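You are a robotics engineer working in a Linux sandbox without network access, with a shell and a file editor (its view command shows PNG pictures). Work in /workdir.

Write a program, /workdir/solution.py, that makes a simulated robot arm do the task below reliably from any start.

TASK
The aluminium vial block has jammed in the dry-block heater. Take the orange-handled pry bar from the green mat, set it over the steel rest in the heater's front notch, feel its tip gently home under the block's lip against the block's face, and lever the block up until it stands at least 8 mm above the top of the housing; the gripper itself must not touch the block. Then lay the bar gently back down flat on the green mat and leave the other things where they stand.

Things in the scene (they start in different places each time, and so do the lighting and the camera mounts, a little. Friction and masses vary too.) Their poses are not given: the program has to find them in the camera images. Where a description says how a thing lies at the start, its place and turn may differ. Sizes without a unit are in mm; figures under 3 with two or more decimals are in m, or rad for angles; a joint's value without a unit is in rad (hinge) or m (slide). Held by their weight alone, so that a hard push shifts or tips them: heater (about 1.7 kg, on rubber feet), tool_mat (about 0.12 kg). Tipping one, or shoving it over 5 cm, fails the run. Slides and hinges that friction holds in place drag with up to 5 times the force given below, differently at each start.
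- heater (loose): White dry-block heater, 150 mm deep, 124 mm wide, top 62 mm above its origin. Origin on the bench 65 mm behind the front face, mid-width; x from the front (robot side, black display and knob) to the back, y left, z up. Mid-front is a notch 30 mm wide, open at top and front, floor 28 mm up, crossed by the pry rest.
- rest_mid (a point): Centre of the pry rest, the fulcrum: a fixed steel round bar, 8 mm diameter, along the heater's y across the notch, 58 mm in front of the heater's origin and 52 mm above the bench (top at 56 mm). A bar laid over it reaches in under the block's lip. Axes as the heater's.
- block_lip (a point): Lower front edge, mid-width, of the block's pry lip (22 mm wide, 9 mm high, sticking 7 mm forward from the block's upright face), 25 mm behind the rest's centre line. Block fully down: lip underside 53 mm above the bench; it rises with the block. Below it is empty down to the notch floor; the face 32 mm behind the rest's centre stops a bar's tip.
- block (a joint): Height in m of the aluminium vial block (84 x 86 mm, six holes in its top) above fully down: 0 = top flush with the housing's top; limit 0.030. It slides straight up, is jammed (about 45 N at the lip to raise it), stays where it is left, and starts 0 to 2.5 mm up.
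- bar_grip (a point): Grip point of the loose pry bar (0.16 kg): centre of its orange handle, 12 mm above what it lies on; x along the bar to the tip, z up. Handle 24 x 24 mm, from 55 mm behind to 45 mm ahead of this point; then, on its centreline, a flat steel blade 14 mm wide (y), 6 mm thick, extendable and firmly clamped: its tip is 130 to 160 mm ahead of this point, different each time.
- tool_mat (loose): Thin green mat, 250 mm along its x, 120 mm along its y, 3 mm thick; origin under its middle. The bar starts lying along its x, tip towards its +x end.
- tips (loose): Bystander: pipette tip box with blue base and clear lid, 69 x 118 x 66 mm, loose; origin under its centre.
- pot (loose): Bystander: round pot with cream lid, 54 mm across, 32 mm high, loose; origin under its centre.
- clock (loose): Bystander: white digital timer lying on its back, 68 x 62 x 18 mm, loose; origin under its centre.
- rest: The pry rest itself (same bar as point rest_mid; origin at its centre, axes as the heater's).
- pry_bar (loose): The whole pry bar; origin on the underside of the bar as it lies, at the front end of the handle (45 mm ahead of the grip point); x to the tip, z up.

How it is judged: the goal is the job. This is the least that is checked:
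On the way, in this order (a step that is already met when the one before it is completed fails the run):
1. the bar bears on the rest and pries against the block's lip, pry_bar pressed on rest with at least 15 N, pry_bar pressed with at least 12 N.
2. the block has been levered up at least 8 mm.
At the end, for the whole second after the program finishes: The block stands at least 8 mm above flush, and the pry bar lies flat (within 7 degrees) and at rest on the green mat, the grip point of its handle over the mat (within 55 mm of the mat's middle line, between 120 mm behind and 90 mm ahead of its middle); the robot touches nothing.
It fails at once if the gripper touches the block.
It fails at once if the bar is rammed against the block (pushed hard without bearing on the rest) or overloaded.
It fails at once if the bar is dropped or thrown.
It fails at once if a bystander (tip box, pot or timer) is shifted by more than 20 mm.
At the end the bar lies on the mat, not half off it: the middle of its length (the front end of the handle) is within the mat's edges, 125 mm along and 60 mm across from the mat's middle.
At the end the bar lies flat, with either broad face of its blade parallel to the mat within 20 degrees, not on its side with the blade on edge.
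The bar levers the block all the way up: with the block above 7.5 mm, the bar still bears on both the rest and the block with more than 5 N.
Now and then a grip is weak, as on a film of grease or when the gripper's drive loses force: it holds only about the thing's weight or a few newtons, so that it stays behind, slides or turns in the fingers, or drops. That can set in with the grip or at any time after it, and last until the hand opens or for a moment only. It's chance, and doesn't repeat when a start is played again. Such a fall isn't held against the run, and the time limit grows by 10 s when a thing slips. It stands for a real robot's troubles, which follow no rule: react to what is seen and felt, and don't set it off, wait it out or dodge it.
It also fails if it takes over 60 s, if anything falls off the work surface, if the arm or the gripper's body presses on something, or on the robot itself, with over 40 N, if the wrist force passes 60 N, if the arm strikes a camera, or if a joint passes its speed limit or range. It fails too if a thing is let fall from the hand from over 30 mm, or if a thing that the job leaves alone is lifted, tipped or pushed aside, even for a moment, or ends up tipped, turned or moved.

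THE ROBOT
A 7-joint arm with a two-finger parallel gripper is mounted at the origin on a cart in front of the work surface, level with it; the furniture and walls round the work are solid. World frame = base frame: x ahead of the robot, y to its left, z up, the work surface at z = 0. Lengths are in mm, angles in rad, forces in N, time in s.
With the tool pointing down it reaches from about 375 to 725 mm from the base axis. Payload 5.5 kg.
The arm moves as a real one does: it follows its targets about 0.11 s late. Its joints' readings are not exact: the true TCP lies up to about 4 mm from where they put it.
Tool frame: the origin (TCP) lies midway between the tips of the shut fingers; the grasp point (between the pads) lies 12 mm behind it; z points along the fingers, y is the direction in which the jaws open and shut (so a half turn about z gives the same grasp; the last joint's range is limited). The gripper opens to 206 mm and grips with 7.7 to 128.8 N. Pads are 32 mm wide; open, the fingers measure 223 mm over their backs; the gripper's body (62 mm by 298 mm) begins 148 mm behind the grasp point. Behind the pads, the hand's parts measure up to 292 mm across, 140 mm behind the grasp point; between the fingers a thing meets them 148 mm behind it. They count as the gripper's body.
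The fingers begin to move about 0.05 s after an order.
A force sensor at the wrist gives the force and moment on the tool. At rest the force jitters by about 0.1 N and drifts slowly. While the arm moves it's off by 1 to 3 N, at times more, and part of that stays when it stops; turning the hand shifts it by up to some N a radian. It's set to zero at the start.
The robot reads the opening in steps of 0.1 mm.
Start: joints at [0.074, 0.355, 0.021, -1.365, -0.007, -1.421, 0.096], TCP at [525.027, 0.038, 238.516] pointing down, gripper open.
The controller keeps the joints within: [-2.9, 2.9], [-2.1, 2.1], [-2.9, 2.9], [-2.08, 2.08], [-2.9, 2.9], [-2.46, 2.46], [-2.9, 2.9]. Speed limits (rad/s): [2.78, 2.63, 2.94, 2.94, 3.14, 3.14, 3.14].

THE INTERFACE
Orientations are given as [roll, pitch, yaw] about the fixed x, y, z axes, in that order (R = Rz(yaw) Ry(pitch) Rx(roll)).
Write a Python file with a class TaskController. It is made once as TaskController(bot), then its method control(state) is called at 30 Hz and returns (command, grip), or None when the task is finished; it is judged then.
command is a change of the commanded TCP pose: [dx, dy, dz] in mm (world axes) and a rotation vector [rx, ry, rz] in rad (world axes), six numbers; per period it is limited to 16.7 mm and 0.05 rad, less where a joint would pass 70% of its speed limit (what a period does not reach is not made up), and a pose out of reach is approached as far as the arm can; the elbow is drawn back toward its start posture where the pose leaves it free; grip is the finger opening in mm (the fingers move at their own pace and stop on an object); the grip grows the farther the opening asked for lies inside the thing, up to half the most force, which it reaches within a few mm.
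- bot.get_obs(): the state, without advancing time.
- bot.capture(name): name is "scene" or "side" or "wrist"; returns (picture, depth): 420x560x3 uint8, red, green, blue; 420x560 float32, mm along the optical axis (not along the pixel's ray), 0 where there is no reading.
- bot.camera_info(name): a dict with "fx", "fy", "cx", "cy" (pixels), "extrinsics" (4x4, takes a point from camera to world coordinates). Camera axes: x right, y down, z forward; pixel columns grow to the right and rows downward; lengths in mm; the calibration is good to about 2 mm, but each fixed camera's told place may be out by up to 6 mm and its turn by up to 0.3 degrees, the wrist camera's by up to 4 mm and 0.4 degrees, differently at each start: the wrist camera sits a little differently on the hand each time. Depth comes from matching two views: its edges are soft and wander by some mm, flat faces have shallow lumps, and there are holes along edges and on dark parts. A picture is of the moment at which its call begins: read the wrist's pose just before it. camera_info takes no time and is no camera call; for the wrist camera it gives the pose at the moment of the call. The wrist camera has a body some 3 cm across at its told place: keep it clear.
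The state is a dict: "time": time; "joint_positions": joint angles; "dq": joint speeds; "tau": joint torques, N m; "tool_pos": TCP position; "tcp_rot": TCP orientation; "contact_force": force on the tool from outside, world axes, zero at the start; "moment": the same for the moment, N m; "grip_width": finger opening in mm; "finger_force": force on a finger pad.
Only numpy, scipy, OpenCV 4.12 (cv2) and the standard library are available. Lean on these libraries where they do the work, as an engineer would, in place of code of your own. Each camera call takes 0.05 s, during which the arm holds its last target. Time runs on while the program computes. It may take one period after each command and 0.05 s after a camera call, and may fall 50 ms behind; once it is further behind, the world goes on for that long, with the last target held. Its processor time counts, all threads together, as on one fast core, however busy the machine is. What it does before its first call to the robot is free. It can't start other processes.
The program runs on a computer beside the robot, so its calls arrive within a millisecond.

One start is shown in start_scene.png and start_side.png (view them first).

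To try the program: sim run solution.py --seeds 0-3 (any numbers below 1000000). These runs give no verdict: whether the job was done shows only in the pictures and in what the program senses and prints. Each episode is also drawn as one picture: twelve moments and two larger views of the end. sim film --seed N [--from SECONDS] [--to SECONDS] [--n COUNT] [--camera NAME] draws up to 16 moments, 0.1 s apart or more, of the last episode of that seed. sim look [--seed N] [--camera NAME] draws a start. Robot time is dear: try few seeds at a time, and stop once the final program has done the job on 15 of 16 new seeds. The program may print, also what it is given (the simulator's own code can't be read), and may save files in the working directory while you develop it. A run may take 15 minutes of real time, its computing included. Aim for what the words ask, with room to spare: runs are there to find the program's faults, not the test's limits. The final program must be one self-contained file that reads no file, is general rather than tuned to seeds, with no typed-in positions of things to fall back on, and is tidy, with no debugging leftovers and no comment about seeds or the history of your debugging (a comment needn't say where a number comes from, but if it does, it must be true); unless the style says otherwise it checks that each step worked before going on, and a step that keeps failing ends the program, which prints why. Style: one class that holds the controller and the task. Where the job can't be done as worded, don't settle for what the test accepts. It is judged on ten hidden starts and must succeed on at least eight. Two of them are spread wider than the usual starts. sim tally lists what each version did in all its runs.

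View /workdir/start_scene.png

View /workdir/start_side.png

```bash
cd /workdir; ls -la; sim --help; sim run --help; sim look --help; nproc; python3 -c "import matplotlib; print(matplotlib.__version__)"
```

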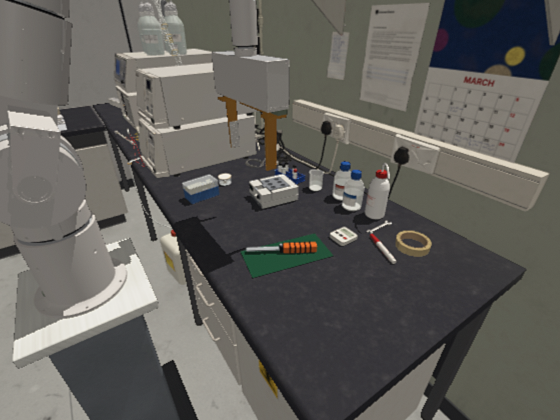

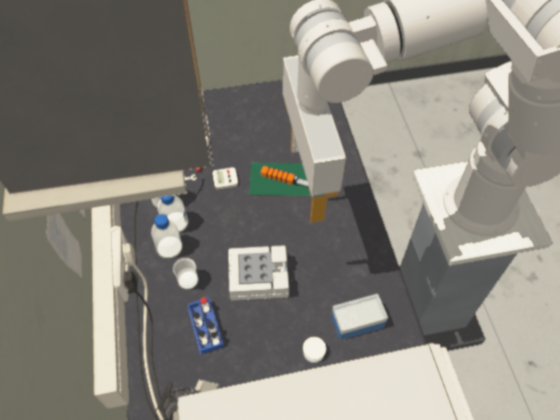

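```text
total 536
drwxr-xr-x  3 agent agent   4096 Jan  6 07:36 .
drwxr-xr-x 23 root  root    4096 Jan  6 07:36 ..
drwxr-xr-x  2 agent agent   4096 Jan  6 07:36 pics
-rw-r--r--  1 agent agent 300112 Jan  1  1970 start_scene.png
-rw-r--r--  1 agent agent 233218 Jan  1  1970 start_side.png
usage: sim [-h] {run,look,film,tally} ...

positional arguments:
  {run,look,film,tally}

options:
  -h, --help            show this help message and exit
usage: sim run [-h] [--seeds SEEDS] [--film] program

positional arguments:
  program

options:
  -h, --help     show this help message and exit
  --seeds SEEDS
  --film
usage: sim look [-h] [--seed SEED] [--camera CAMERA]

options:
  -h, --help       show this help message and exit
  --seed SEED
  --camera CAMERA
4
Traceback (most recent call last):
  File "<string>", line 1, in <module>
    import matplotlib; print(matplotlib.__version__)
    ^^^^^^^^^^^^^^^^^
ModuleNotFoundError: No module named 'matplotlib'
```

```bash
cd /workdir; for s in 1 2 3 4 5 6; do sim look --seed $s --camera side; done; sim look --seed 1 --camera wrist; ls pics; python3 -c "import cv2,scipy,numpy; print(cv2.__version__,scipy.__version__,numpy.__version__)"
```

```text
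picture: /workdir/pics/look_1.png
picture: /workdir/pics/look_2.png
picture: /workdir/pics/look_3.png
picture: /workdir/pics/look_4.png
picture: /workdir/pics/look_5.png
picture: /workdir/pics/look_6.png
picture: /workdir/pics/look_7.png
look_1.png
look_2.png
look_3.png
look_4.png
look_5.png
look_6.png
look_7.png
4.12.0 1.16.1 2.3.5
```

```bash
cd /workdir; python3 -c "
import cv2,numpy as np
I=[cv2.imread(f'pics/look_{i}.png') for i in range(1,8)]
print([i.shape for i in I])
cv2.imwrite('m.png',np.vstack([np.hstack(I[:3]),np.hstack(I[3:6])]))"
```

View /workdir/m.png

View /workdir/pics/look_7.png

```text
[(420, 560, 3), (420, 560, 3), (420, 560, 3), (420, 560, 3), (420, 560, 3), (420, 560, 3), (420, 560, 3)]
```

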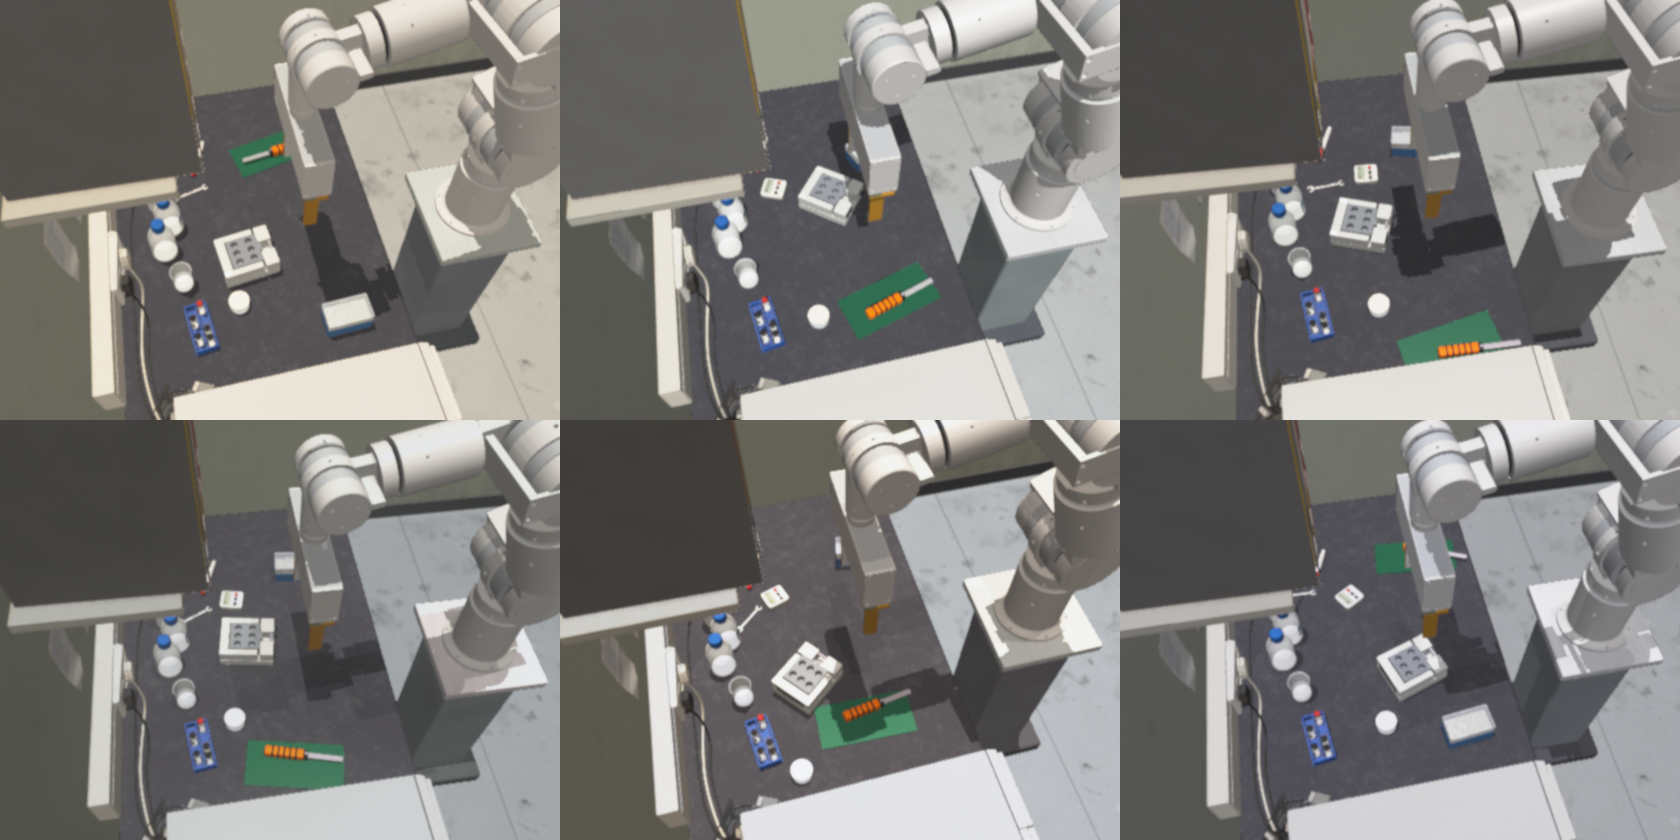

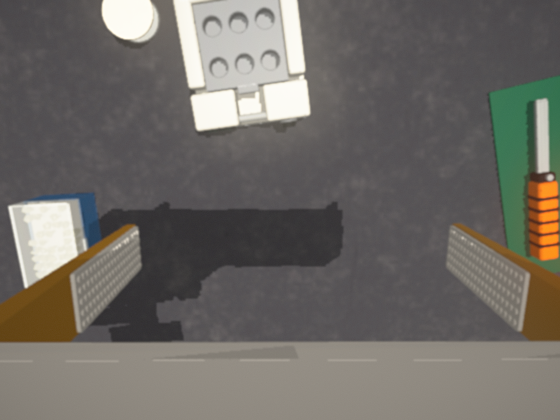

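```bash
cd /workdir; mkdir -p dev; cat > dev/probe.py <<'E'
import numpy as np, pickle, time, os
class TaskController:
    def __init__(s,bot):
        s.bot=bot
    def control(s,st):
        d={'st':st}
        for n in ('scene','side','wrist'):
            ci=s.bot.camera_info(n); im,dp=s.bot.capture(n); d[n]=(im,dp,ci)
        k=len([f for f in os.listdir('/workdir/dev') if f.startswith('p0_')])
        pickle.dump(d,open(f'/workdir/dev/p0_{k}.pkl','wb'))
        np.set_printoptions(precision=3,suppress=True)
        print(k,st); print(d['wrist'][2]); print(d['side'][2]); print(d['scene'][2])
        return None
E
sim run dev/probe.py --seeds 1-4; ls dev pics
```

```text
seed 1: ran (1.45 s)
  peaks (forces smoothed over 0.04 s; joint_speed as a share of its limit): {'wrist_N': 0.01, 'joint_speed': 0.0}
  printed:
    2 {'time': 0.0, 'joint_positions': array([ 0.075,  0.355,  0.021, -1.366, -0.007, -1.421,  0.095]), 'dq': array([-0.001, -0.   ,  0.001,  0.   ,  0.   ,  0.001,  0.   ]), 'tau': array([ -0.019, -73.506,  -3.61 ,  28.909,  -2.153,   0.049,   0.021]), 'tool_pos': array([524.619,   0.067, 238.096]), 'tcp_rot': array([-3.142,  0.001,  0.   ]), 'contact_force': array([0., 0., 0.]), 'moment': array([ 0.002, -0.006,  0.002]), 'finger_force': 0.0, 'grip_width': 205.547}
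    {'fx': 398.57100622274385, 'fy': 398.57100622274385, 'cx': 280.17317935507685, 'cy': 207.2159402334659, 'extrinsics': array([[ -0.   ,  -0.975,  -0.224, 608.961],
           [ -1.   ,   0.   ,   0.001,  11.796],
           [ -0.001,   0.224,  -0.975, 496.121],
           [  0.   ,   0.   ,   0.   ,   1.   ]])}
    {'fx': 565.7989173491482, 'fy': 565.7989173491482, 'cx': 280.4215863847713, 'cy': 209.212286953567, 'extrinsics': array([[  -0.978,    0.174,   -0.112,  739.642],
           [   0.207,    0.81 ,   -0.549,  809.873],
           [  -0.004,   -0.56 ,   -0.828, 1382.68 ],
           [   0.   ,    0.   ,    0.   ,    1.   ]])}
    {'fx': 311.951471909695, 'fy': 311.951471909695, 'cx': 274.0876796715816, 'cy': 211.267275284322, 'extrinsics': array([[   0.836,   -0.282,    0.471,  115.973],
           [  -0.549,   -0.426,    0.72 , -767.034],
           [  -0.003,   -0.86 ,   -0.511,  576.615],
           [   0.   ,    0.   ,    0.   ,    1.   ]])}
seed 2: ran (1.45 s)
  peaks (forces smoothed over 0.04 s; joint_speed as a share of its limit): {'wrist_N': 0.01, 'joint_speed': 0.0}
  printed:
    1 {'time': 0.0, 'joint_positions': array([ 0.075,  0.355,  0.021, -1.366, -0.007, -1.421,  0.096]), 'dq': array([ 0.   ,  0.   ,  0.001, -0.001,  0.   ,  0.   ,  0.   ]), 'tau': array([ -0.022, -73.527,  -3.644,  28.882,  -2.167,   0.042,  -0.004]), 'tool_pos': array([524.626,   0.071, 238.099]), 'tcp_rot': array([-3.142,  0.001,  0.   ]), 'contact_force': array([0., 0., 0.]), 'moment': array([ 0.001,  0.003, -0.002]), 'finger_force': 0.0, 'grip_width': 205.547}
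    {'fx': 398.57100622274385, 'fy': 398.57100622274385, 'cx': 280.17317935507685, 'cy': 207.2159402334659, 'extrinsics': array([[ -0.   ,  -0.975,  -0.224, 608.962],
           [ -1.   ,   0.   ,   0.001,  11.793],
           [ -0.001,   0.224,  -0.975, 496.12 ],
           [  0.   ,   0.   ,   0.   ,   1.   ]])}
    {'fx': 565.7989173491482, 'fy': 565.7989173491482, 'cx': 280.4215863847713, 'cy': 209.212286953567, 'extrinsics': array([[  -0.979,    0.178,   -0.1  ,  744.721],
           [   0.204,    0.818,   -0.537,  804.82 ],
           [  -0.014,   -0.546,   -0.837, 1377.768],
           [   0.   ,    0.   ,    0.   ,    1.   ]])}
    {'fx': 311.951471909695, 'fy': 311.951471909695, 'cx': 274.0876796715816, 'cy': 211.267275284322, 'extrinsics': array([[   0.841,   -0.278,    0.465,   95.137],
           [  -0.542,   -0.438,    0.717, -785.718],
           [   0.004,   -0.855,   -0.519,  582.538],
           [   0.   ,    0.   ,    0.   ,    1.   ]])}
seed 3: ran (1.45 s)
  peaks (forces smoothed over 0.04 s; joint_speed as a share of its limit): {'wrist_N': 0.01, 'joint_speed': 0.0}
  printed:
    0 {'time': 0.0, 'joint_positions': array([ 0.075,  0.355,  0.021, -1.366, -0.007, -1.422,  0.096]), 'dq': array([ 0.   ,  0.   , -0.   , -0.001, -0.   , -0.   , -0.   ]), 'tau': array([  0.001, -73.517,  -3.632,  28.861,  -2.167,   0.055,   0.026]), 'tool_pos': array([524.62 ,   0.071, 238.098]), 'tcp_rot': array([-3.142,  0.001,  0.   ]), 'contact_force': array([0., 0., 0.]), 'moment': array([-0.002, -0.002, -0.003]), 'finger_force': 0.0, 'grip_width': 205.547}
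    {'fx': 398.57100622274385, 'fy': 398.57100622274385, 'cx': 280.17317935507685, 'cy': 207.2159402334659, 'extrinsics': array([[ -0.   ,  -0.975,  -0.224, 608.961],
           [ -1.   ,   0.   ,   0.001,  11.799],
           [ -0.001,   0.224,  -0.975, 496.12 ],
           [  0.   ,   0.   ,   0.   ,   1.   ]])}
    {'fx': 565.7989173491482, 'fy': 565.7989173491482, 'cx': 280.4215863847713, 'cy': 209.212286953567, 'extrinsics': array([[  -0.989,    0.119,   -0.093,  721.673],
           [   0.15 ,    0.83 ,   -0.537,  802.364],
           [   0.013,   -0.545,   -0.838, 1374.464],
           [   0.   ,    0.   ,    0.   ,    1.   ]])}
    {'fx': 311.951471909695, 'fy': 311.951471909695, 'cx': 274.0876796715816, 'cy': 211.267275284322, 'extrinsics': array([[   0.856,   -0.247,    0.455,  104.69 ],
           [  -0.517,   -0.448,    0.73 , -774.042],
           [   0.023,   -0.86 ,   -0.511,  586.802],
           [   0.   ,    0.   ,    0.   ,    1.   ]])}
seed 4: ran (1.45 s)
  peaks (forces smoothed over 0.04 s; joint_speed as a share of its limit): {'wrist_N': 0.01, 'joint_speed': 0.0}
  printed:
    3 {'time': 0.0, 'joint_positions': array([ 0.075,  0.355,  0.021, -1.366, -0.007, -1.422,  0.095]), 'dq': array([-0., -0., -0.,  0.,  0.,  0., -0.]), 'tau': array([ -0.014, -73.546,  -3.64 ,  28.886,  -2.178,   0.072,  -0.009]), 'tool_pos': array([524.623,   0.07 , 238.1  ]), 'tcp_rot': array([-3.142,  0.001,  0.   ]), 'contact_force': array([0., 0., 0.]), 'moment': array([ 0.006, -0.005,  0.007]), 'finger_force': 0.0, 'grip_width': 205.547}
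    {'fx': 398.57100622274385, 'fy': 398.57100622274385, 'cx': 280.17317935507685, 'cy': 207.2159402334659, 'extrinsics': array([[ -0.   ,  -0.975,  -0.224, 608.961],
           [ -1.   ,   0.   ,   0.001,  11.795],
           [ -0.001,   0.224,  -0.975, 496.121],
           [  0.   ,   0.   ,   0.   ,   1.   ]])}
    {'fx': 565.7989173491482, 'fy': 565.7989173491482, 'cx': 280.4215863847713, 'cy': 209.212286953567, 'extrinsics': array([[  -0.99 ,    0.107,   -0.093,  728.659],
           [   0.141,    0.82 ,   -0.554,  811.143],
           [   0.017,   -0.562,   -0.827, 1383.243],
           [   0.   ,    0.   ,    0.   ,    1.   ]])}
    {'fx': 311.951471909695, 'fy': 311.951471909695, 'cx': 274.0876796715816, 'cy': 211.267275284322, 'extrinsics': array([[   0.837,   -0.292,    0.462,  111.178],
           [  -0.547,   -0.453,    0.704, -763.233],
           [   0.003,   -0.842,   -0.539,  598.27 ],
           [   0.   ,    0.   ,    0.   ,    1.   ]])}
4 run
dev:
p0_0.pkl
p0_1.pkl
p0_2.pkl
p0_3.pkl
probe.py

pics:
look_1.png
look_2.png
look_3.png
look_4.png
look_5.png
look_6.png
look_7.png
```

```bash
cd /workdir; cat > dev/u.py <<'E'
import numpy as np, cv2, pickle
def cloud(dp,ci):
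    v,u=np.mgrid[:dp.shape[0],:dp.shape[1]]
    P=np.stack([(u-ci['cx'])/ci['fx']*dp,(v-ci['cy'])/ci['fy']*dp,dp],-1)
    E=np.array(ci['extrinsics']); return P@E[:3,:3].T+E[:3,3]
def hm(z,ok,lo=-10,hi=90):
    c=cv2.applyColorMap(np.clip((z-lo)/(hi-lo)*255,0,255).astype(np.uint8),cv2.COLORMAP_TURBO); c[~ok]=0; return c
E
python3 -c "
import sys; sys.path.insert(0,'dev')
from u import *
rows=[]
for k in (0,2):
  d=pickle.load(open(f'dev/p0_{k}.pkl','rb'))
  rows.append(np.hstack([d[n][0][...,::-1] for n in ('scene','side','wrist')]))
  rows.append(np.hstack([hm(cloud(*d[n][1:])[...,2],d[n][1]>0) for n in ('scene','side','wrist')]))
cv2.imwrite('m.png',np.vstack(rows))
# top view
ims=[]
for k in range(4):
  d=pickle.load(open(f'dev/p0_{k}.pkl','rb'))
  T=np.zeros((800,500,3),np.uint8);H=T.copy()
  P=np.vstack([cloud(*d[n][1:])[d[n][1]>0] for n in ('scene','side','wrist')]);C=np.vstack([d[n][0][d[n][1]>0] for n in ('scene','side','wrist')])
  o=np.argsort(P[:,2]);P=P[o];C=C[o]
  i=((800-P[:,1])/2).astype(int);j=((P[:,0]-100)/2).astype(int);m=(i>=0)&(i<800)&(j>=0)&(j<500)&(P[:,2]>-30)&(P[:,2]<700)
  T[i[m],j[m]]=C[m][:,::-1];H[i[m],j[m]]=hm(P[m,2][:,None],np.ones((m.sum(),1),bool),0,600)[:,0]
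  ims.append(np.vstack([T,H]))
cv2.imwrite('m2.png',np.hstack(ims))
"
```

View /workdir/m.png

View /workdir/m2.png

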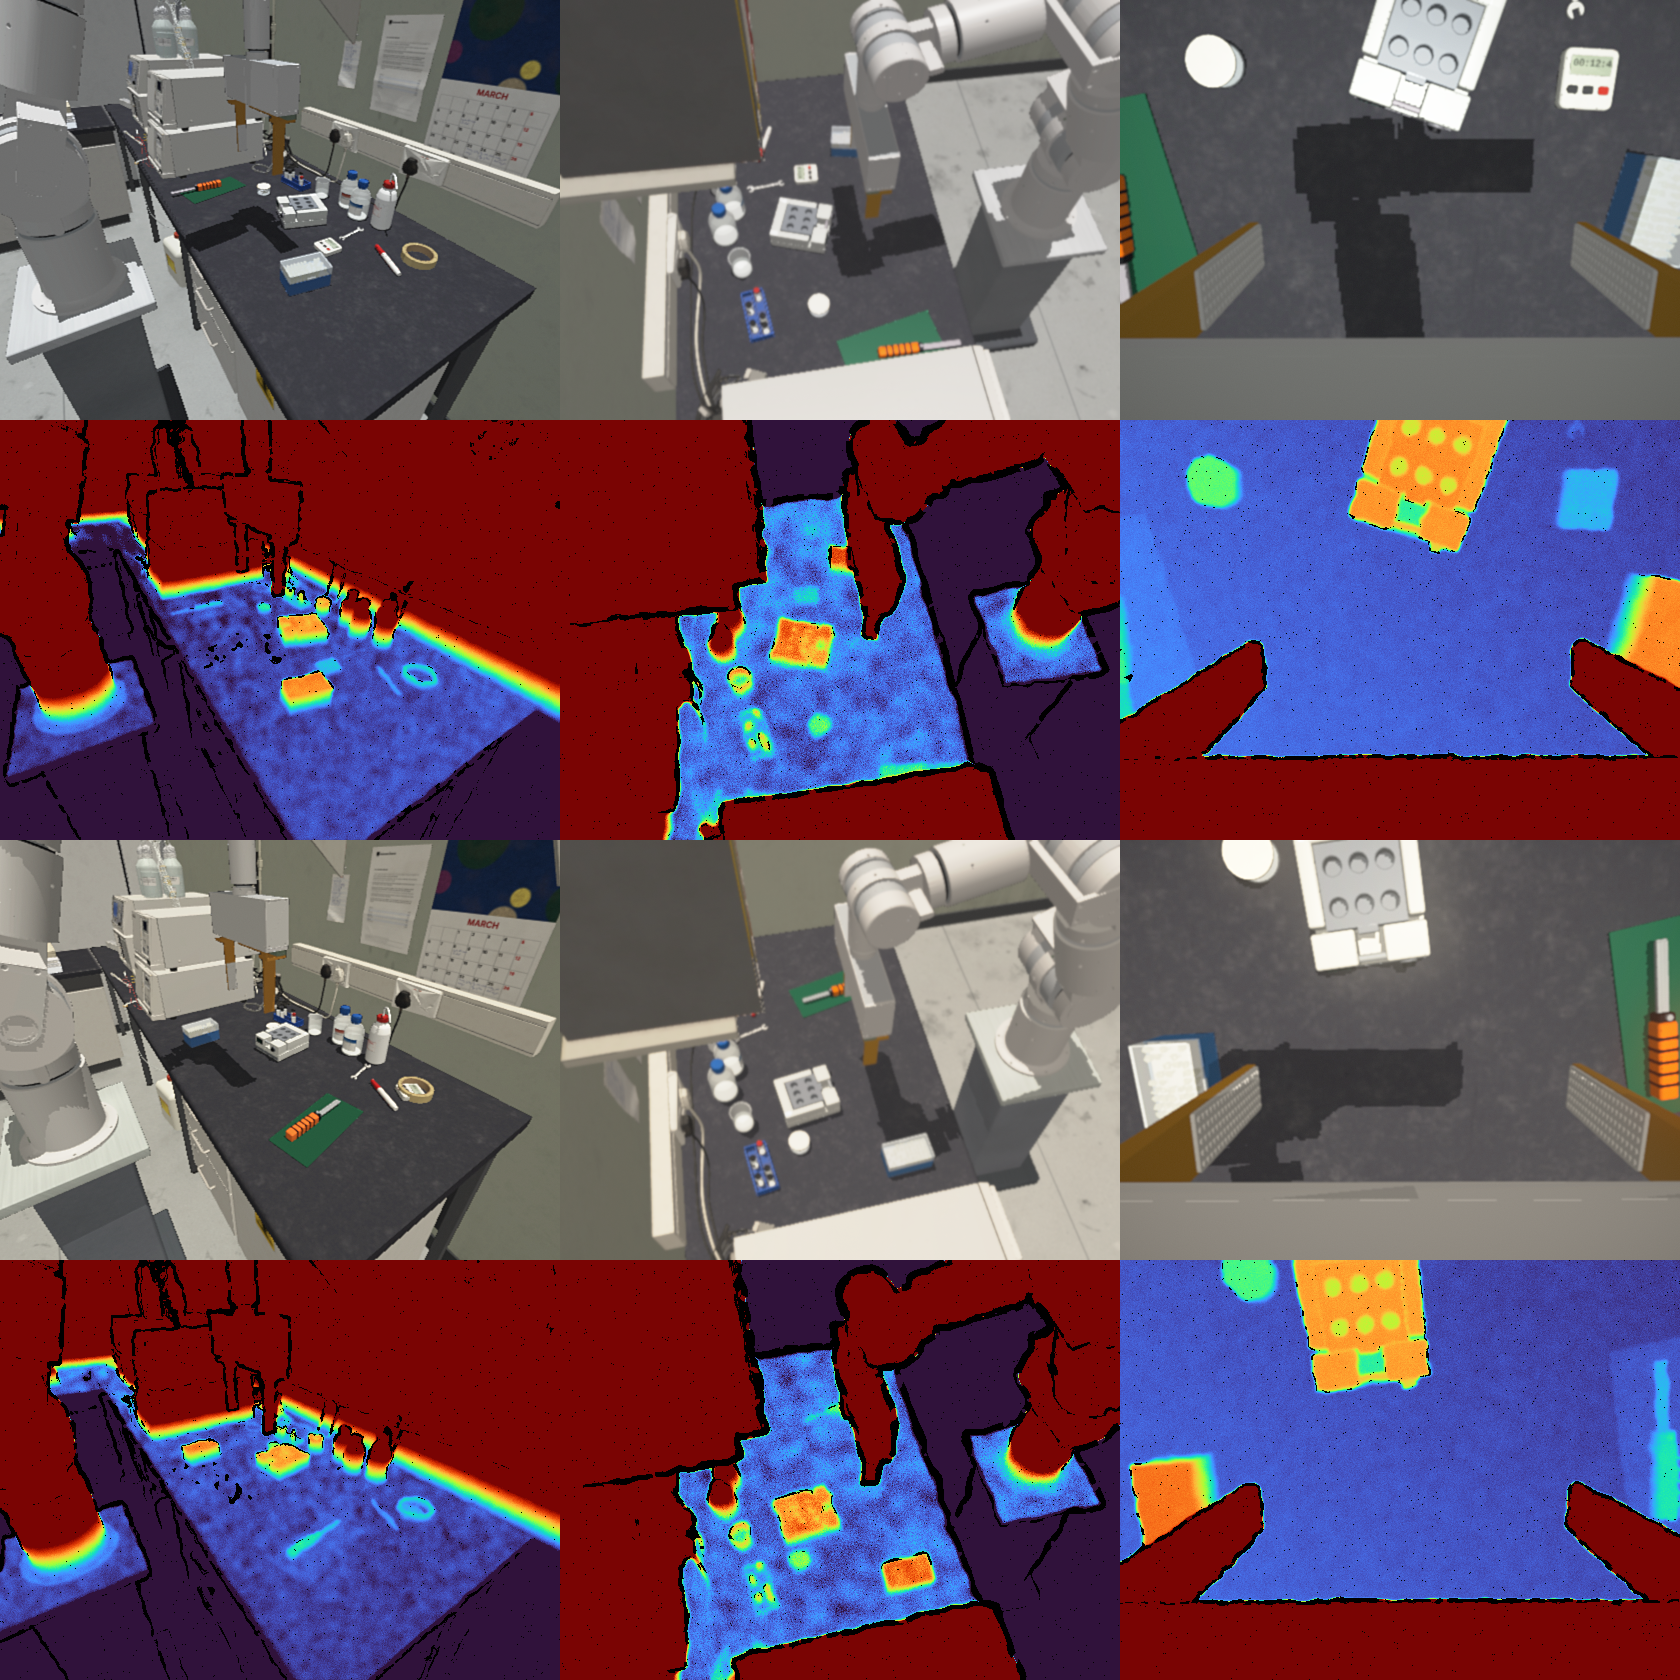

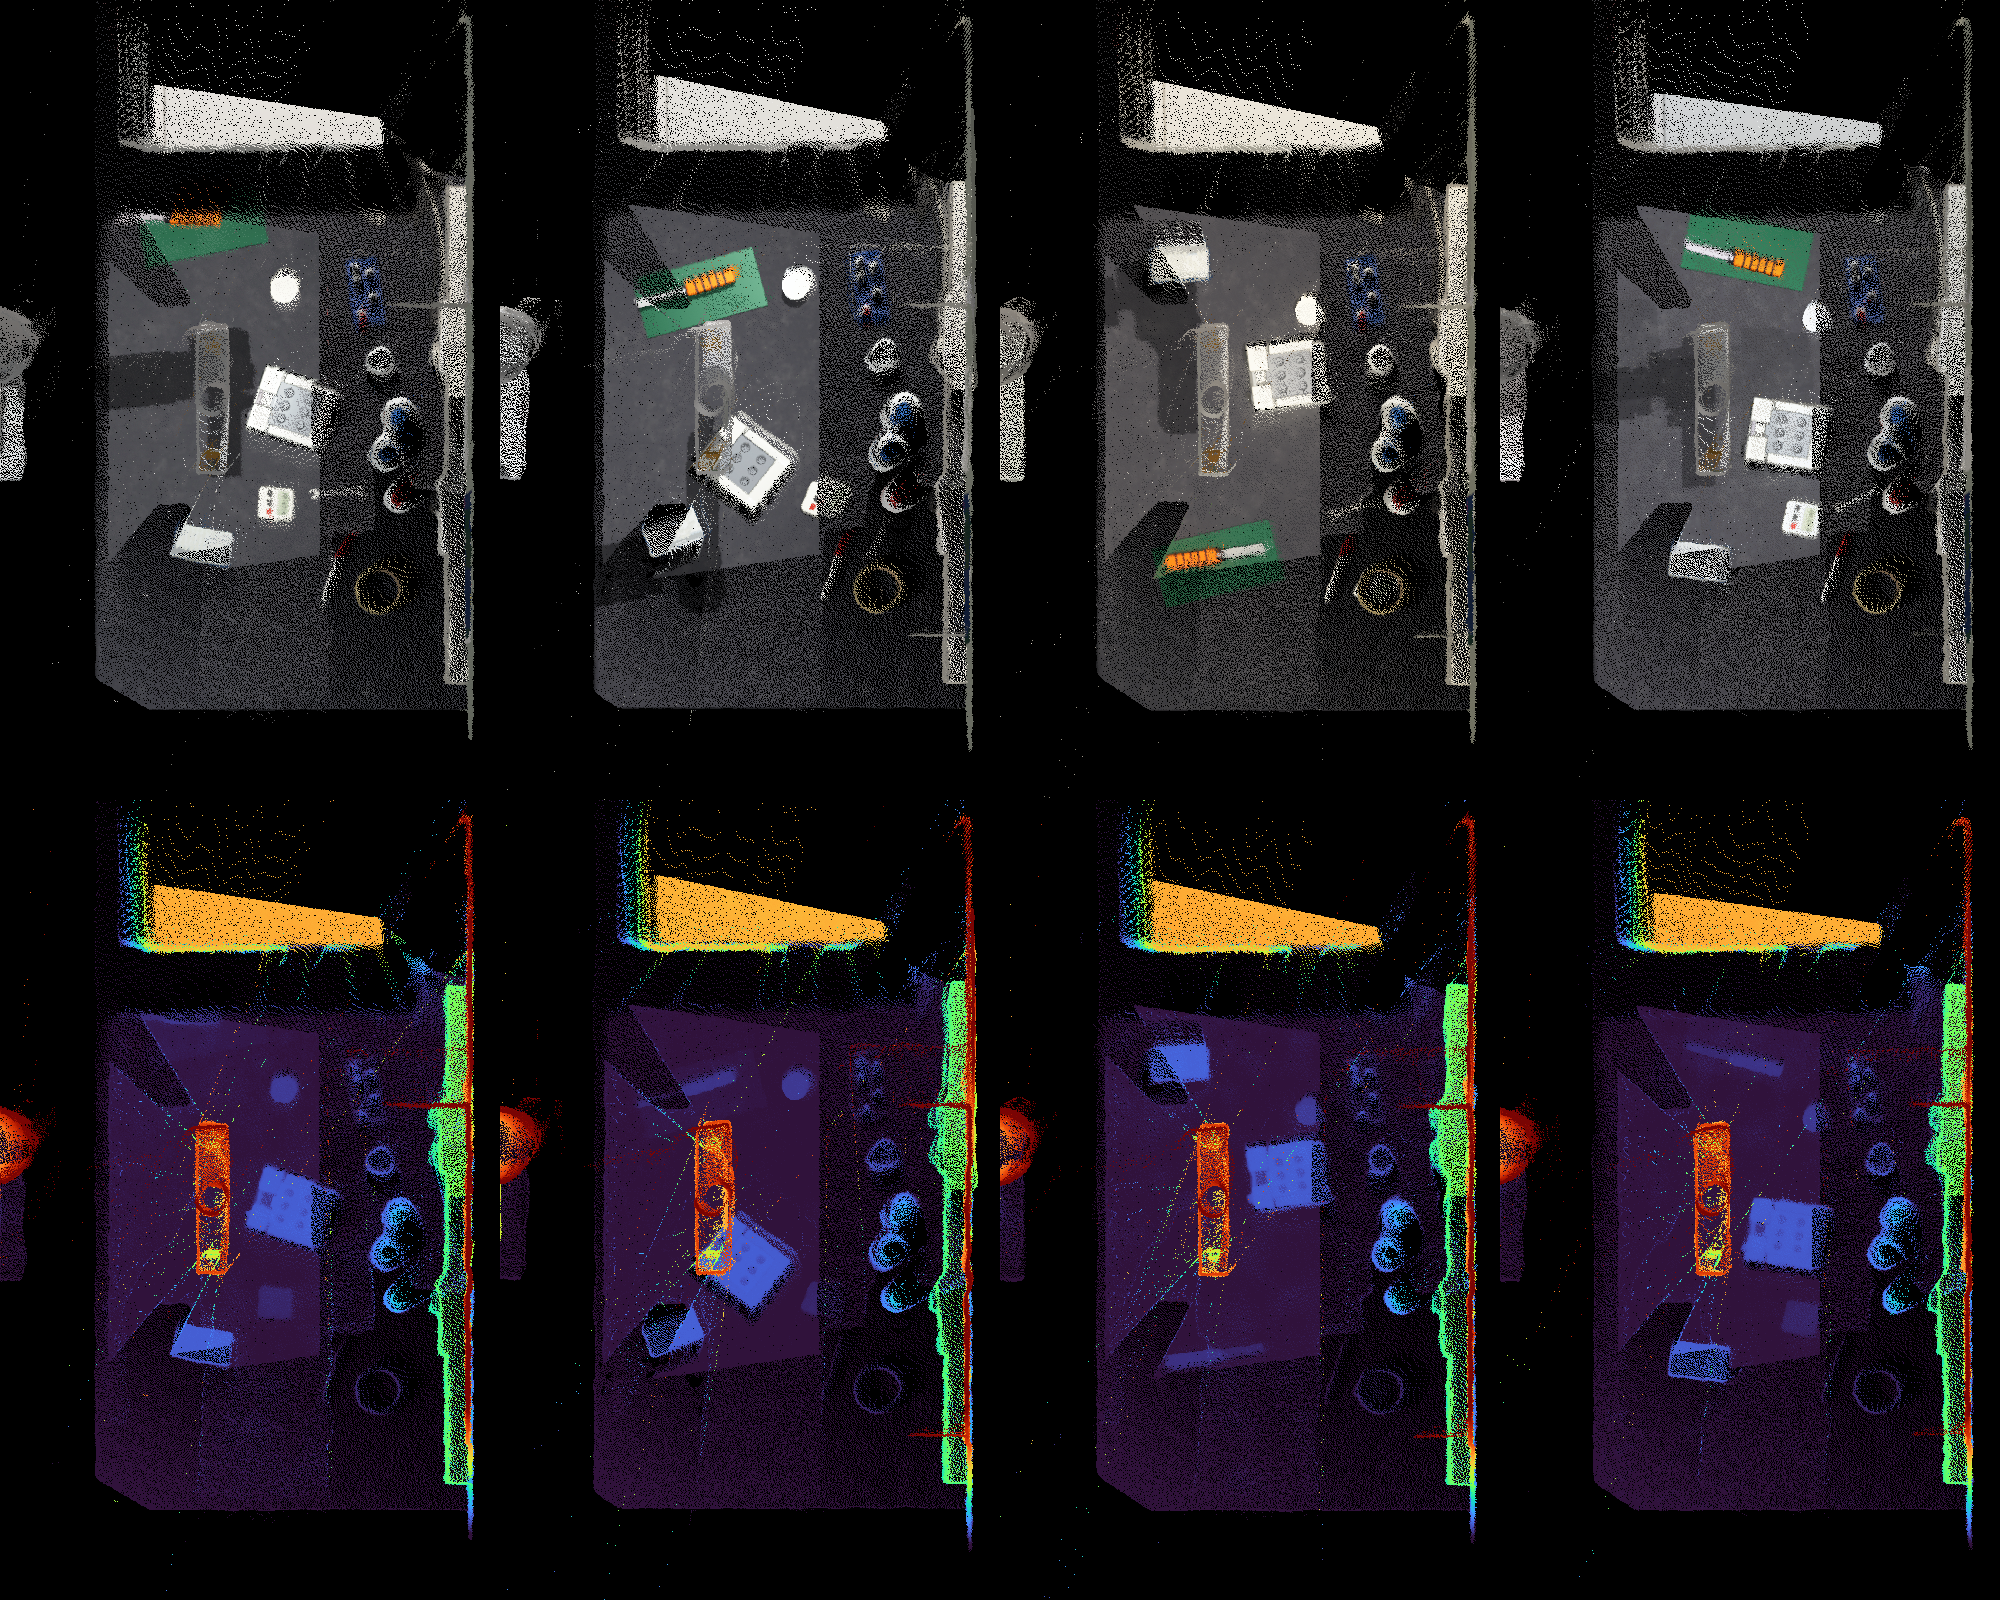

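```bash
cd /workdir; python3 -c "
import sys; sys.path.insert(0,'dev')
from u import *
for k in range(4):
  d=pickle.load(open(f'dev/p0_{k}.pkl','rb'))
  for n in ('scene','side'):
    P=cloud(*d[n][1:])[d[n][1]>0]
    r=[]
    for z in range(50,500,50):
      m=(P[:,2]>z)&(P[:,2]<z+50)&(P[:,1]>420)&(P[:,1]<700)&(P[:,0]>420)&(P[:,0]<700)
      r.append(np.percentile(P[m,1],[2,50]).round() .tolist() if m.sum()>20 else None)
    print(k,n,r)
  P=cloud(*d['side'][1:])[:150,:180][d['side'][1][:150,:180]>0]; print(np.percentile(P,[1,50,99],axis=0).round())
"
cat > dev/probe.py <<'E'
import numpy as np, pickle, time, os
from scipy.spatial.transform import Rotation as Rot
np.set_printoptions(precision=3,suppress=True,linewidth=200)
def RR(yaw,pitch=0): return Rot.from_euler('z',yaw,degrees=True)*Rot.from_euler('y',pitch,degrees=True)*Rot.from_euler('x',180,degrees=True)
class TaskController:
    def __init__(s,bot):
        s.bot=bot; s.g=s.run(); s.log=[]; s.pics=[]; s.grip=60
        st=bot.get_obs(); s.p=st['tool_pos'].copy(); s.R=Rot.from_euler('xyz',st['tcp_rot'])
    def control(s,st):
        s.st=st; s.log.append((st,s.p.copy(),s.R.as_rotvec()))
        c=next(s.g,None)
        if c is None: pickle.dump((s.log,s.pics),open('/workdir/dev/p1.pkl','wb')); return None
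        return c,s.grip
    def move(s,p,R,T):
        p0,R0=s.p.copy(),s.R; rv=(R*R0.inv()).as_rotvec(); n=int(T*30)
        for i in range(1,n+1):
            u=i/n; u=u*u*(3-2*u); q=p0+u*(np.array(p)-p0); Q=Rot.from_rotvec(rv*u)*R0
            c=np.r_[q-s.p,(Q*s.R.inv()).as_rotvec()]; s.p,s.R=q,Q; yield c
        for i in range(12): yield np.zeros(6)
        st=s.st; print(round(st['time'],2),st['tool_pos']-s.p,np.degrees((Rot.from_euler('xyz',st['tcp_rot'])*s.R.inv()).as_rotvec()),st['joint_positions'],st['contact_force'],st['moment'])
    def snap(s):
        ci=s.bot.camera_info('wrist'); s.pics.append((*s.bot.capture('wrist'),ci,s.st))
    def run(s):
        yield from s.move([560,-90,150],RR(-35),1); s.snap()
        yield from s.move([490,-30,125],RR(-35,32),1.2); s.snap()
        yield from s.move([520,240,150],RR(90),2.3); s.snap()
        yield from s.move([520,240,120],RR(170),1.5); s.snap()
        yield from s.move([520,240,120],RR(195),1); s.snap()
        yield from s.move([520,240,120],RR(210),1); s.snap()
E
sim run dev/probe.py --seeds 2
```

```text
0 scene [[497.0, 505.0], [493.0, 502.0], [496.0, 506.0], [498.0, 510.0], [496.0, 503.0], [495.0, 503.0], [494.0, 503.0], [501.0, 567.0], None]
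0 side [None, None, None, None, None, None, [493.0, 502.0], [511.0, 561.0], None]
[[ 755.  278.  767.]
 [ 862.  284.  904.]
 [ 987.  289. 1004.]]
1 scene [[500.0, 506.0], [497.0, 505.0], [498.0, 507.0], [501.0, 514.0], [496.0, 505.0], [497.0, 506.0], [498.0, 506.0], [498.0, 543.0], None]
1 side [None, None, None, None, None, None, [498.0, 510.0], [518.0, 570.0], None]
[[ 762.  282.  788.]
 [ 867.  286.  922.]
 [ 988.  290. 1022.]]
2 scene [[496.0, 504.0], [496.0, 502.0], [496.0, 504.0], [497.0, 509.0], [494.0, 502.0], [492.0, 503.0], [495.0, 501.0], [496.0, 537.0], None]
2 side [None, None, None, None, None, None, [489.0, 499.0], [509.0, 560.0], None]
[[ 754.  276.  797.]
 [ 856.  281.  930.]
 [ 976.  285. 1030.]]
3 scene [[498.0, 505.0], [496.0, 505.0], [496.0, 506.0], [495.0, 510.0], [493.0, 503.0], [496.0, 504.0], [495.0, 504.0], [499.0, 558.0], None]
3 side [None, None, None, None, None, None, [489.0, 500.0], [509.0, 553.0], None]
[[ 765.  277.  786.]
 [ 872.  281.  918.]
 [ 997.  285. 1017.]]
seed 2: ran (12.0 s)
  peaks (forces smoothed over 0.04 s; joint_speed as a share of its limit): {'wrist_N': 1.93, 'joint_speed': 0.42}
  printed:
    1.4 [ 0.374  1.504 -1.009] [ 0.151  0.053 -0.094] [-0.03   0.52  -0.074 -1.373  0.042 -1.251  0.505] [ 0.337 -0.013 -0.633] [ 0.072 -0.017  0.008]
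    3.05 [1.675 1.894 0.266] [ 0.154 -0.159 -0.033] [-0.272  0.854  0.214 -0.954  0.113 -1.834  0.522] [ 0.096 -0.309 -0.033] [-0.636 -1.007 -0.031]
    5.8 [ 0.718 -0.551  2.348] [ 0.035 -0.167  0.015] [ 0.27   0.433  0.361 -1.488 -0.158 -1.247 -0.921] [0.166 0.408 0.336] [-0.007 -0.021  0.001]
    7.75 [ 0.095 -0.418  0.308] [-0.041  0.081  0.006] [ 0.265  0.46   0.368 -1.539 -0.173 -1.177 -2.302] [-0.508  0.346 -0.324] [ 0.005 -0.044  0.008]
    9.2 [ 0.43   0.344 -0.33 ] [ 0.023  0.112 -0.052] [ 0.278  0.464  0.349 -1.532 -0.165 -1.176 -2.745] [-0.429  0.153 -0.437] [-0.014 -0.028  0.008]
    10.65 [ 0.288 -0.462  0.156] [-0.007  0.062 -0.016] [ 0.056  0.431  0.66  -1.626 -0.28  -1.182 -2.887] [-0.387  0.044 -0.272] [-0.007 -0.024  0.012]
seed 2 drawn, picture: /workdir/pics/film_5_2.png
1 run
```

```bash
cd /workdir; python3 -c "
import sys; sys.path.insert(0,'dev')
from u import *
log,pics=pickle.load(open('dev/p1.pkl','rb'))
I=[np.vstack([p[0][...,::-1],hm(cloud(p[1],p[2])[...,2],p[1]>0)]) for p in (pics[0],pics[1],pics[4])]
cv2.imwrite('m.png',cv2.resize(np.hstack(I),None,fx=1.2,fy=1.2))
np.set_printoptions(precision=2,suppress=True,linewidth=200)
for st,p,r in log[:100:2]: print(round(st['time'],2),p,st['tool_pos']-p,st['contact_force'],st['moment'],st['grip_width'])
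"
```

View /workdir/m.png

View /workdir/pics/film_5_2.png

```text
0.0 [524.63   0.07 238.1 ] [0. 0. 0.] [0. 0. 0.] [ 0.  0. -0.] 205.547
0.07 [525.08  -1.08 236.98] [-0.45  1.15  1.12] [-0.08  0.05  0.02] [-0.01 -0.   -0.  ] 204.58399999999997
0.13 [526.34  -4.31 233.82] [-1.72  4.37  4.28] [ 0.17  0.07 -0.21] [-0.01 -0.    0.01] 193.456
0.2 [528.3   -9.3  228.94] [-2.43  8.76  8.83] [-1.49  1.94  0.86] [0.15 0.13 0.02] 177.834
0.27 [530.83 -15.73 222.65] [-1.4  11.87 12.79] [0.2  0.31 1.78] [0.13 0.   0.01] 161.142
0.33 [533.8  -23.28 215.26] [-1.48 13.57 14.94] [-0.67  1.16  0.44] [0.08 0.02 0.  ] 144.12900000000002
0.4 [537.08 -31.63 207.09] [-2.42 14.3  15.85] [-1.22  0.56 -0.95] [ 0.02  0.04 -0.01] 127.11600000000001
0.47 [540.55 -40.47 198.45] [-3.25 14.71 16.16] [ 0.99  0.57 -1.42] [ 0.01  0.04 -0.01] 110.103
0.53 [544.08 -49.46 189.65] [-3.7  14.9  16.14] [0.14 0.15 0.01] [ 0.01  0.03 -0.01] 92.98299999999999
0.6 [547.55 -58.29 181.01] [-3.81 14.65 15.84] [-1.27  0.43  0.09] [-0.    0.01 -0.  ] 75.97
0.67 [550.83 -66.65 172.84] [-3.76 13.88 15.06] [ 0.43  1.52 -0.03] [-0.01 -0.02 -0.01] 64.093
0.73 [553.8  -74.2  165.45] [-3.98 12.64 13.53] [ 0.42 -1.09 -0.16] [-0.02 -0.02 -0.01] 60.99
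0.8 [556.32 -80.63 159.16] [-4.43 10.92 11.27] [-0.22 -0.67  1.64] [-0.04 -0.03 -0.01] 60.24099999999999
0.87 [558.28 -85.62 154.28] [-4.9   8.74  8.4 ] [ 1.06 -1.42 -0.42] [-0.06 -0.03 -0.01] 60.026999999999994
0.93 [559.55 -88.85 151.12] [-4.99  6.11  5.18] [-0.44 -1.38 -0.86] [-0.06 -0.02 -0.01] 60.026999999999994
1.0 [560. -90. 150.] [-4.13  2.96  1.91] [ 0.04 -0.68 -0.19] [-0.09 -0.02 -0.01] 60.026999999999994
1.07 [560. -90. 150.] [-2.75  0.52 -0.21] [ 0.35 -0.84 -0.57] [-0.01 -0.06 -0.01] 60.026999999999994
1.13 [560. -90. 150.] [-1.84 -1.01 -0.25] [ 0.4  -1.09  1.27] [-0.04 -0.07  0.  ] 60.026999999999994
1.2 [560. -90. 150.] [-1.55 -1.76 -0.2 ] [-0.75 -0.77  0.04] [-0.04  0.02 -0.  ] 60.026999999999994
1.27 [560. -90. 150.] [-1.09 -1.2  -0.41] [-0.83 -0.84  0.31] [-0.04  0.01  0.  ] 60.026999999999994
1.33 [560. -90. 150.] [-0.36  0.28 -0.78] [-0.11 -0.68 -0.63] [ 0.01 -0.01 -0.01] 60.026999999999994
1.4 [560. -90. 150.] [ 0.37  1.5  -1.01] [ 0.34 -0.01 -0.63] [ 0.07 -0.02  0.01] 60.026999999999994
1.52 [559.38 -89.47 149.78] [1.94 0.58 0.02] [ 0.21 -0.04 -0.24] [ 0.01 -0.   -0.  ] 60.026999999999994
1.58 [557.6  -87.94 149.14] [ 3.99 -1.19  0.78] [-0.22  0.17 -0.77] [ 0.03  0.01 -0.01] 60.026999999999994
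1.65 [554.81 -85.56 148.15] [ 4.99 -3.33  2.38] [ 0.12 -0.06 -0.12] [ 0.01 -0.07  0.  ] 60.026999999999994
1.72 [551.17 -82.43 146.84] [ 4.69 -5.8   4.78] [-1.17 -1.14 -0.34] [-0.07  0.08  0.01] 60.026999999999994
1.78 [546.8  -78.68 145.28] [ 6.55 -7.29  6.46] [-0.17 -0.12  0.09] [-0.06 -0.06  0.  ] 60.026999999999994
1.85 [541.85 -74.44 143.52] [ 8.66 -8.09  7.19] [0.37 0.   0.01] [-0.07 -0.16  0.01] 60.026999999999994
1.92 [536.47 -69.84 141.6 ] [ 9.98 -8.99  7.35] [-1.   -0.87  1.63] [-0.14 -0.22  0.  ] 60.026999999999994
1.98 [530.81 -64.98 139.57] [10.74 -9.77  7.22] [-1.1   0.27 -0.3 ] [-0.19 -0.3   0.01] 60.026999999999994
2.05 [525.  -60.  137.5] [ 11.17 -10.32   6.99] [ 0.34 -0.97  0.43] [-0.25 -0.37  0.  ] 60.026999999999994
2.12 [519.19 -55.02 135.43] [ 11.46 -10.64   6.72] [ 0.05  0.32 -0.55] [-0.31 -0.45  0.01] 60.026999999999994
2.18 [513.53 -50.16 133.4 ] [ 11.55 -10.71   6.37] [ 0.81  1.81 -0.14] [-0.37 -0.55  0.01] 60.026999999999994
2.25 [508.15 -45.56 131.48] [ 11.41 -10.55   5.9 ] [-0.86 -0.96  0.27] [-0.42 -0.63  0.  ] 60.026999999999994
2.32 [503.2  -41.32 129.72] [ 11.   -10.14   5.3 ] [ 0.52 -0.09 -0.53] [-0.48 -0.71 -0.  ] 60.026999999999994
2.38 [498.83 -37.57 128.16] [10.33 -9.48  4.59] [-1.31 -0.6  -0.27] [-0.52 -0.78 -0.  ] 60.026999999999994
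2.45 [495.19 -34.44 126.85] [ 9.4  -8.6   3.79] [-0.49 -0.47 -0.55] [-0.57 -0.85 -0.  ] 60.026999999999994
2.52 [492.4  -32.06 125.86] [ 8.23 -7.51  2.91] [ 0.1  -0.65  0.15] [-0.61 -0.91 -0.  ] 60.026999999999994
2.58 [490.62 -30.53 125.22] [ 6.84 -6.21  1.96] [-0.08  0.09 -0.28] [-0.64 -0.96 -0.01] 60.026999999999994
2.65 [490. -30. 125.] [ 4.99 -4.45  1.05] [ 0.23 -0.23 -1.11] [-0.68 -1.    0.01] 60.026999999999994
2.72 [490. -30. 125.] [ 3.18 -2.67  0.37] [-0.1   0.06 -1.35] [-0.7  -1.02 -0.  ] 60.026999999999994
2.78 [490. -30. 125.] [ 2.26 -1.64  0.32] [-0.38  0.03 -0.6 ] [-0.68 -0.95  0.01] 60.026999999999994
2.85 [490. -30. 125.] [ 2.16 -0.85  0.5 ] [-0.25 -0.16 -0.08] [-0.68 -0.99  0.  ] 60.026999999999994
2.92 [490. -30. 125.] [2.27 0.01 0.57] [-0.12 -0.07 -0.13] [-0.68 -1.01  0.  ] 60.026999999999994
2.98 [490. -30. 125.] [2.16 0.98 0.48] [ 0.07 -0.37 -0.09] [-0.68 -1.01 -0.01] 60.026999999999994
3.05 [490. -30. 125.] [1.67 1.89 0.27] [ 0.1  -0.31 -0.03] [-0.64 -1.01 -0.03] 60.026999999999994
3.17 [490.07 -29.33 125.06] [ 0.5   0.76 -0.35] [ 0.17 -0.33 -0.17] [-0.69 -1.01  0.01] 60.026999999999994
3.23 [490.29 -27.38 125.24] [-0.1  -1.6  -0.66] [ 0.02 -1.36 -0.54] [-0.75 -1.02  0.02] 60.026999999999994
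3.3 [490.64 -24.23 125.53] [-0.86 -4.96 -0.62] [ 0.36 -1.01 -0.27] [-0.71 -1.03  0.  ] 60.026999999999994
3.37 [491.12 -19.95 125.93] [-1.98 -8.74 -0.18] [-0.23 -2.26 -0.19] [-0.81 -1.02  0.06] 60.026999999999994
```

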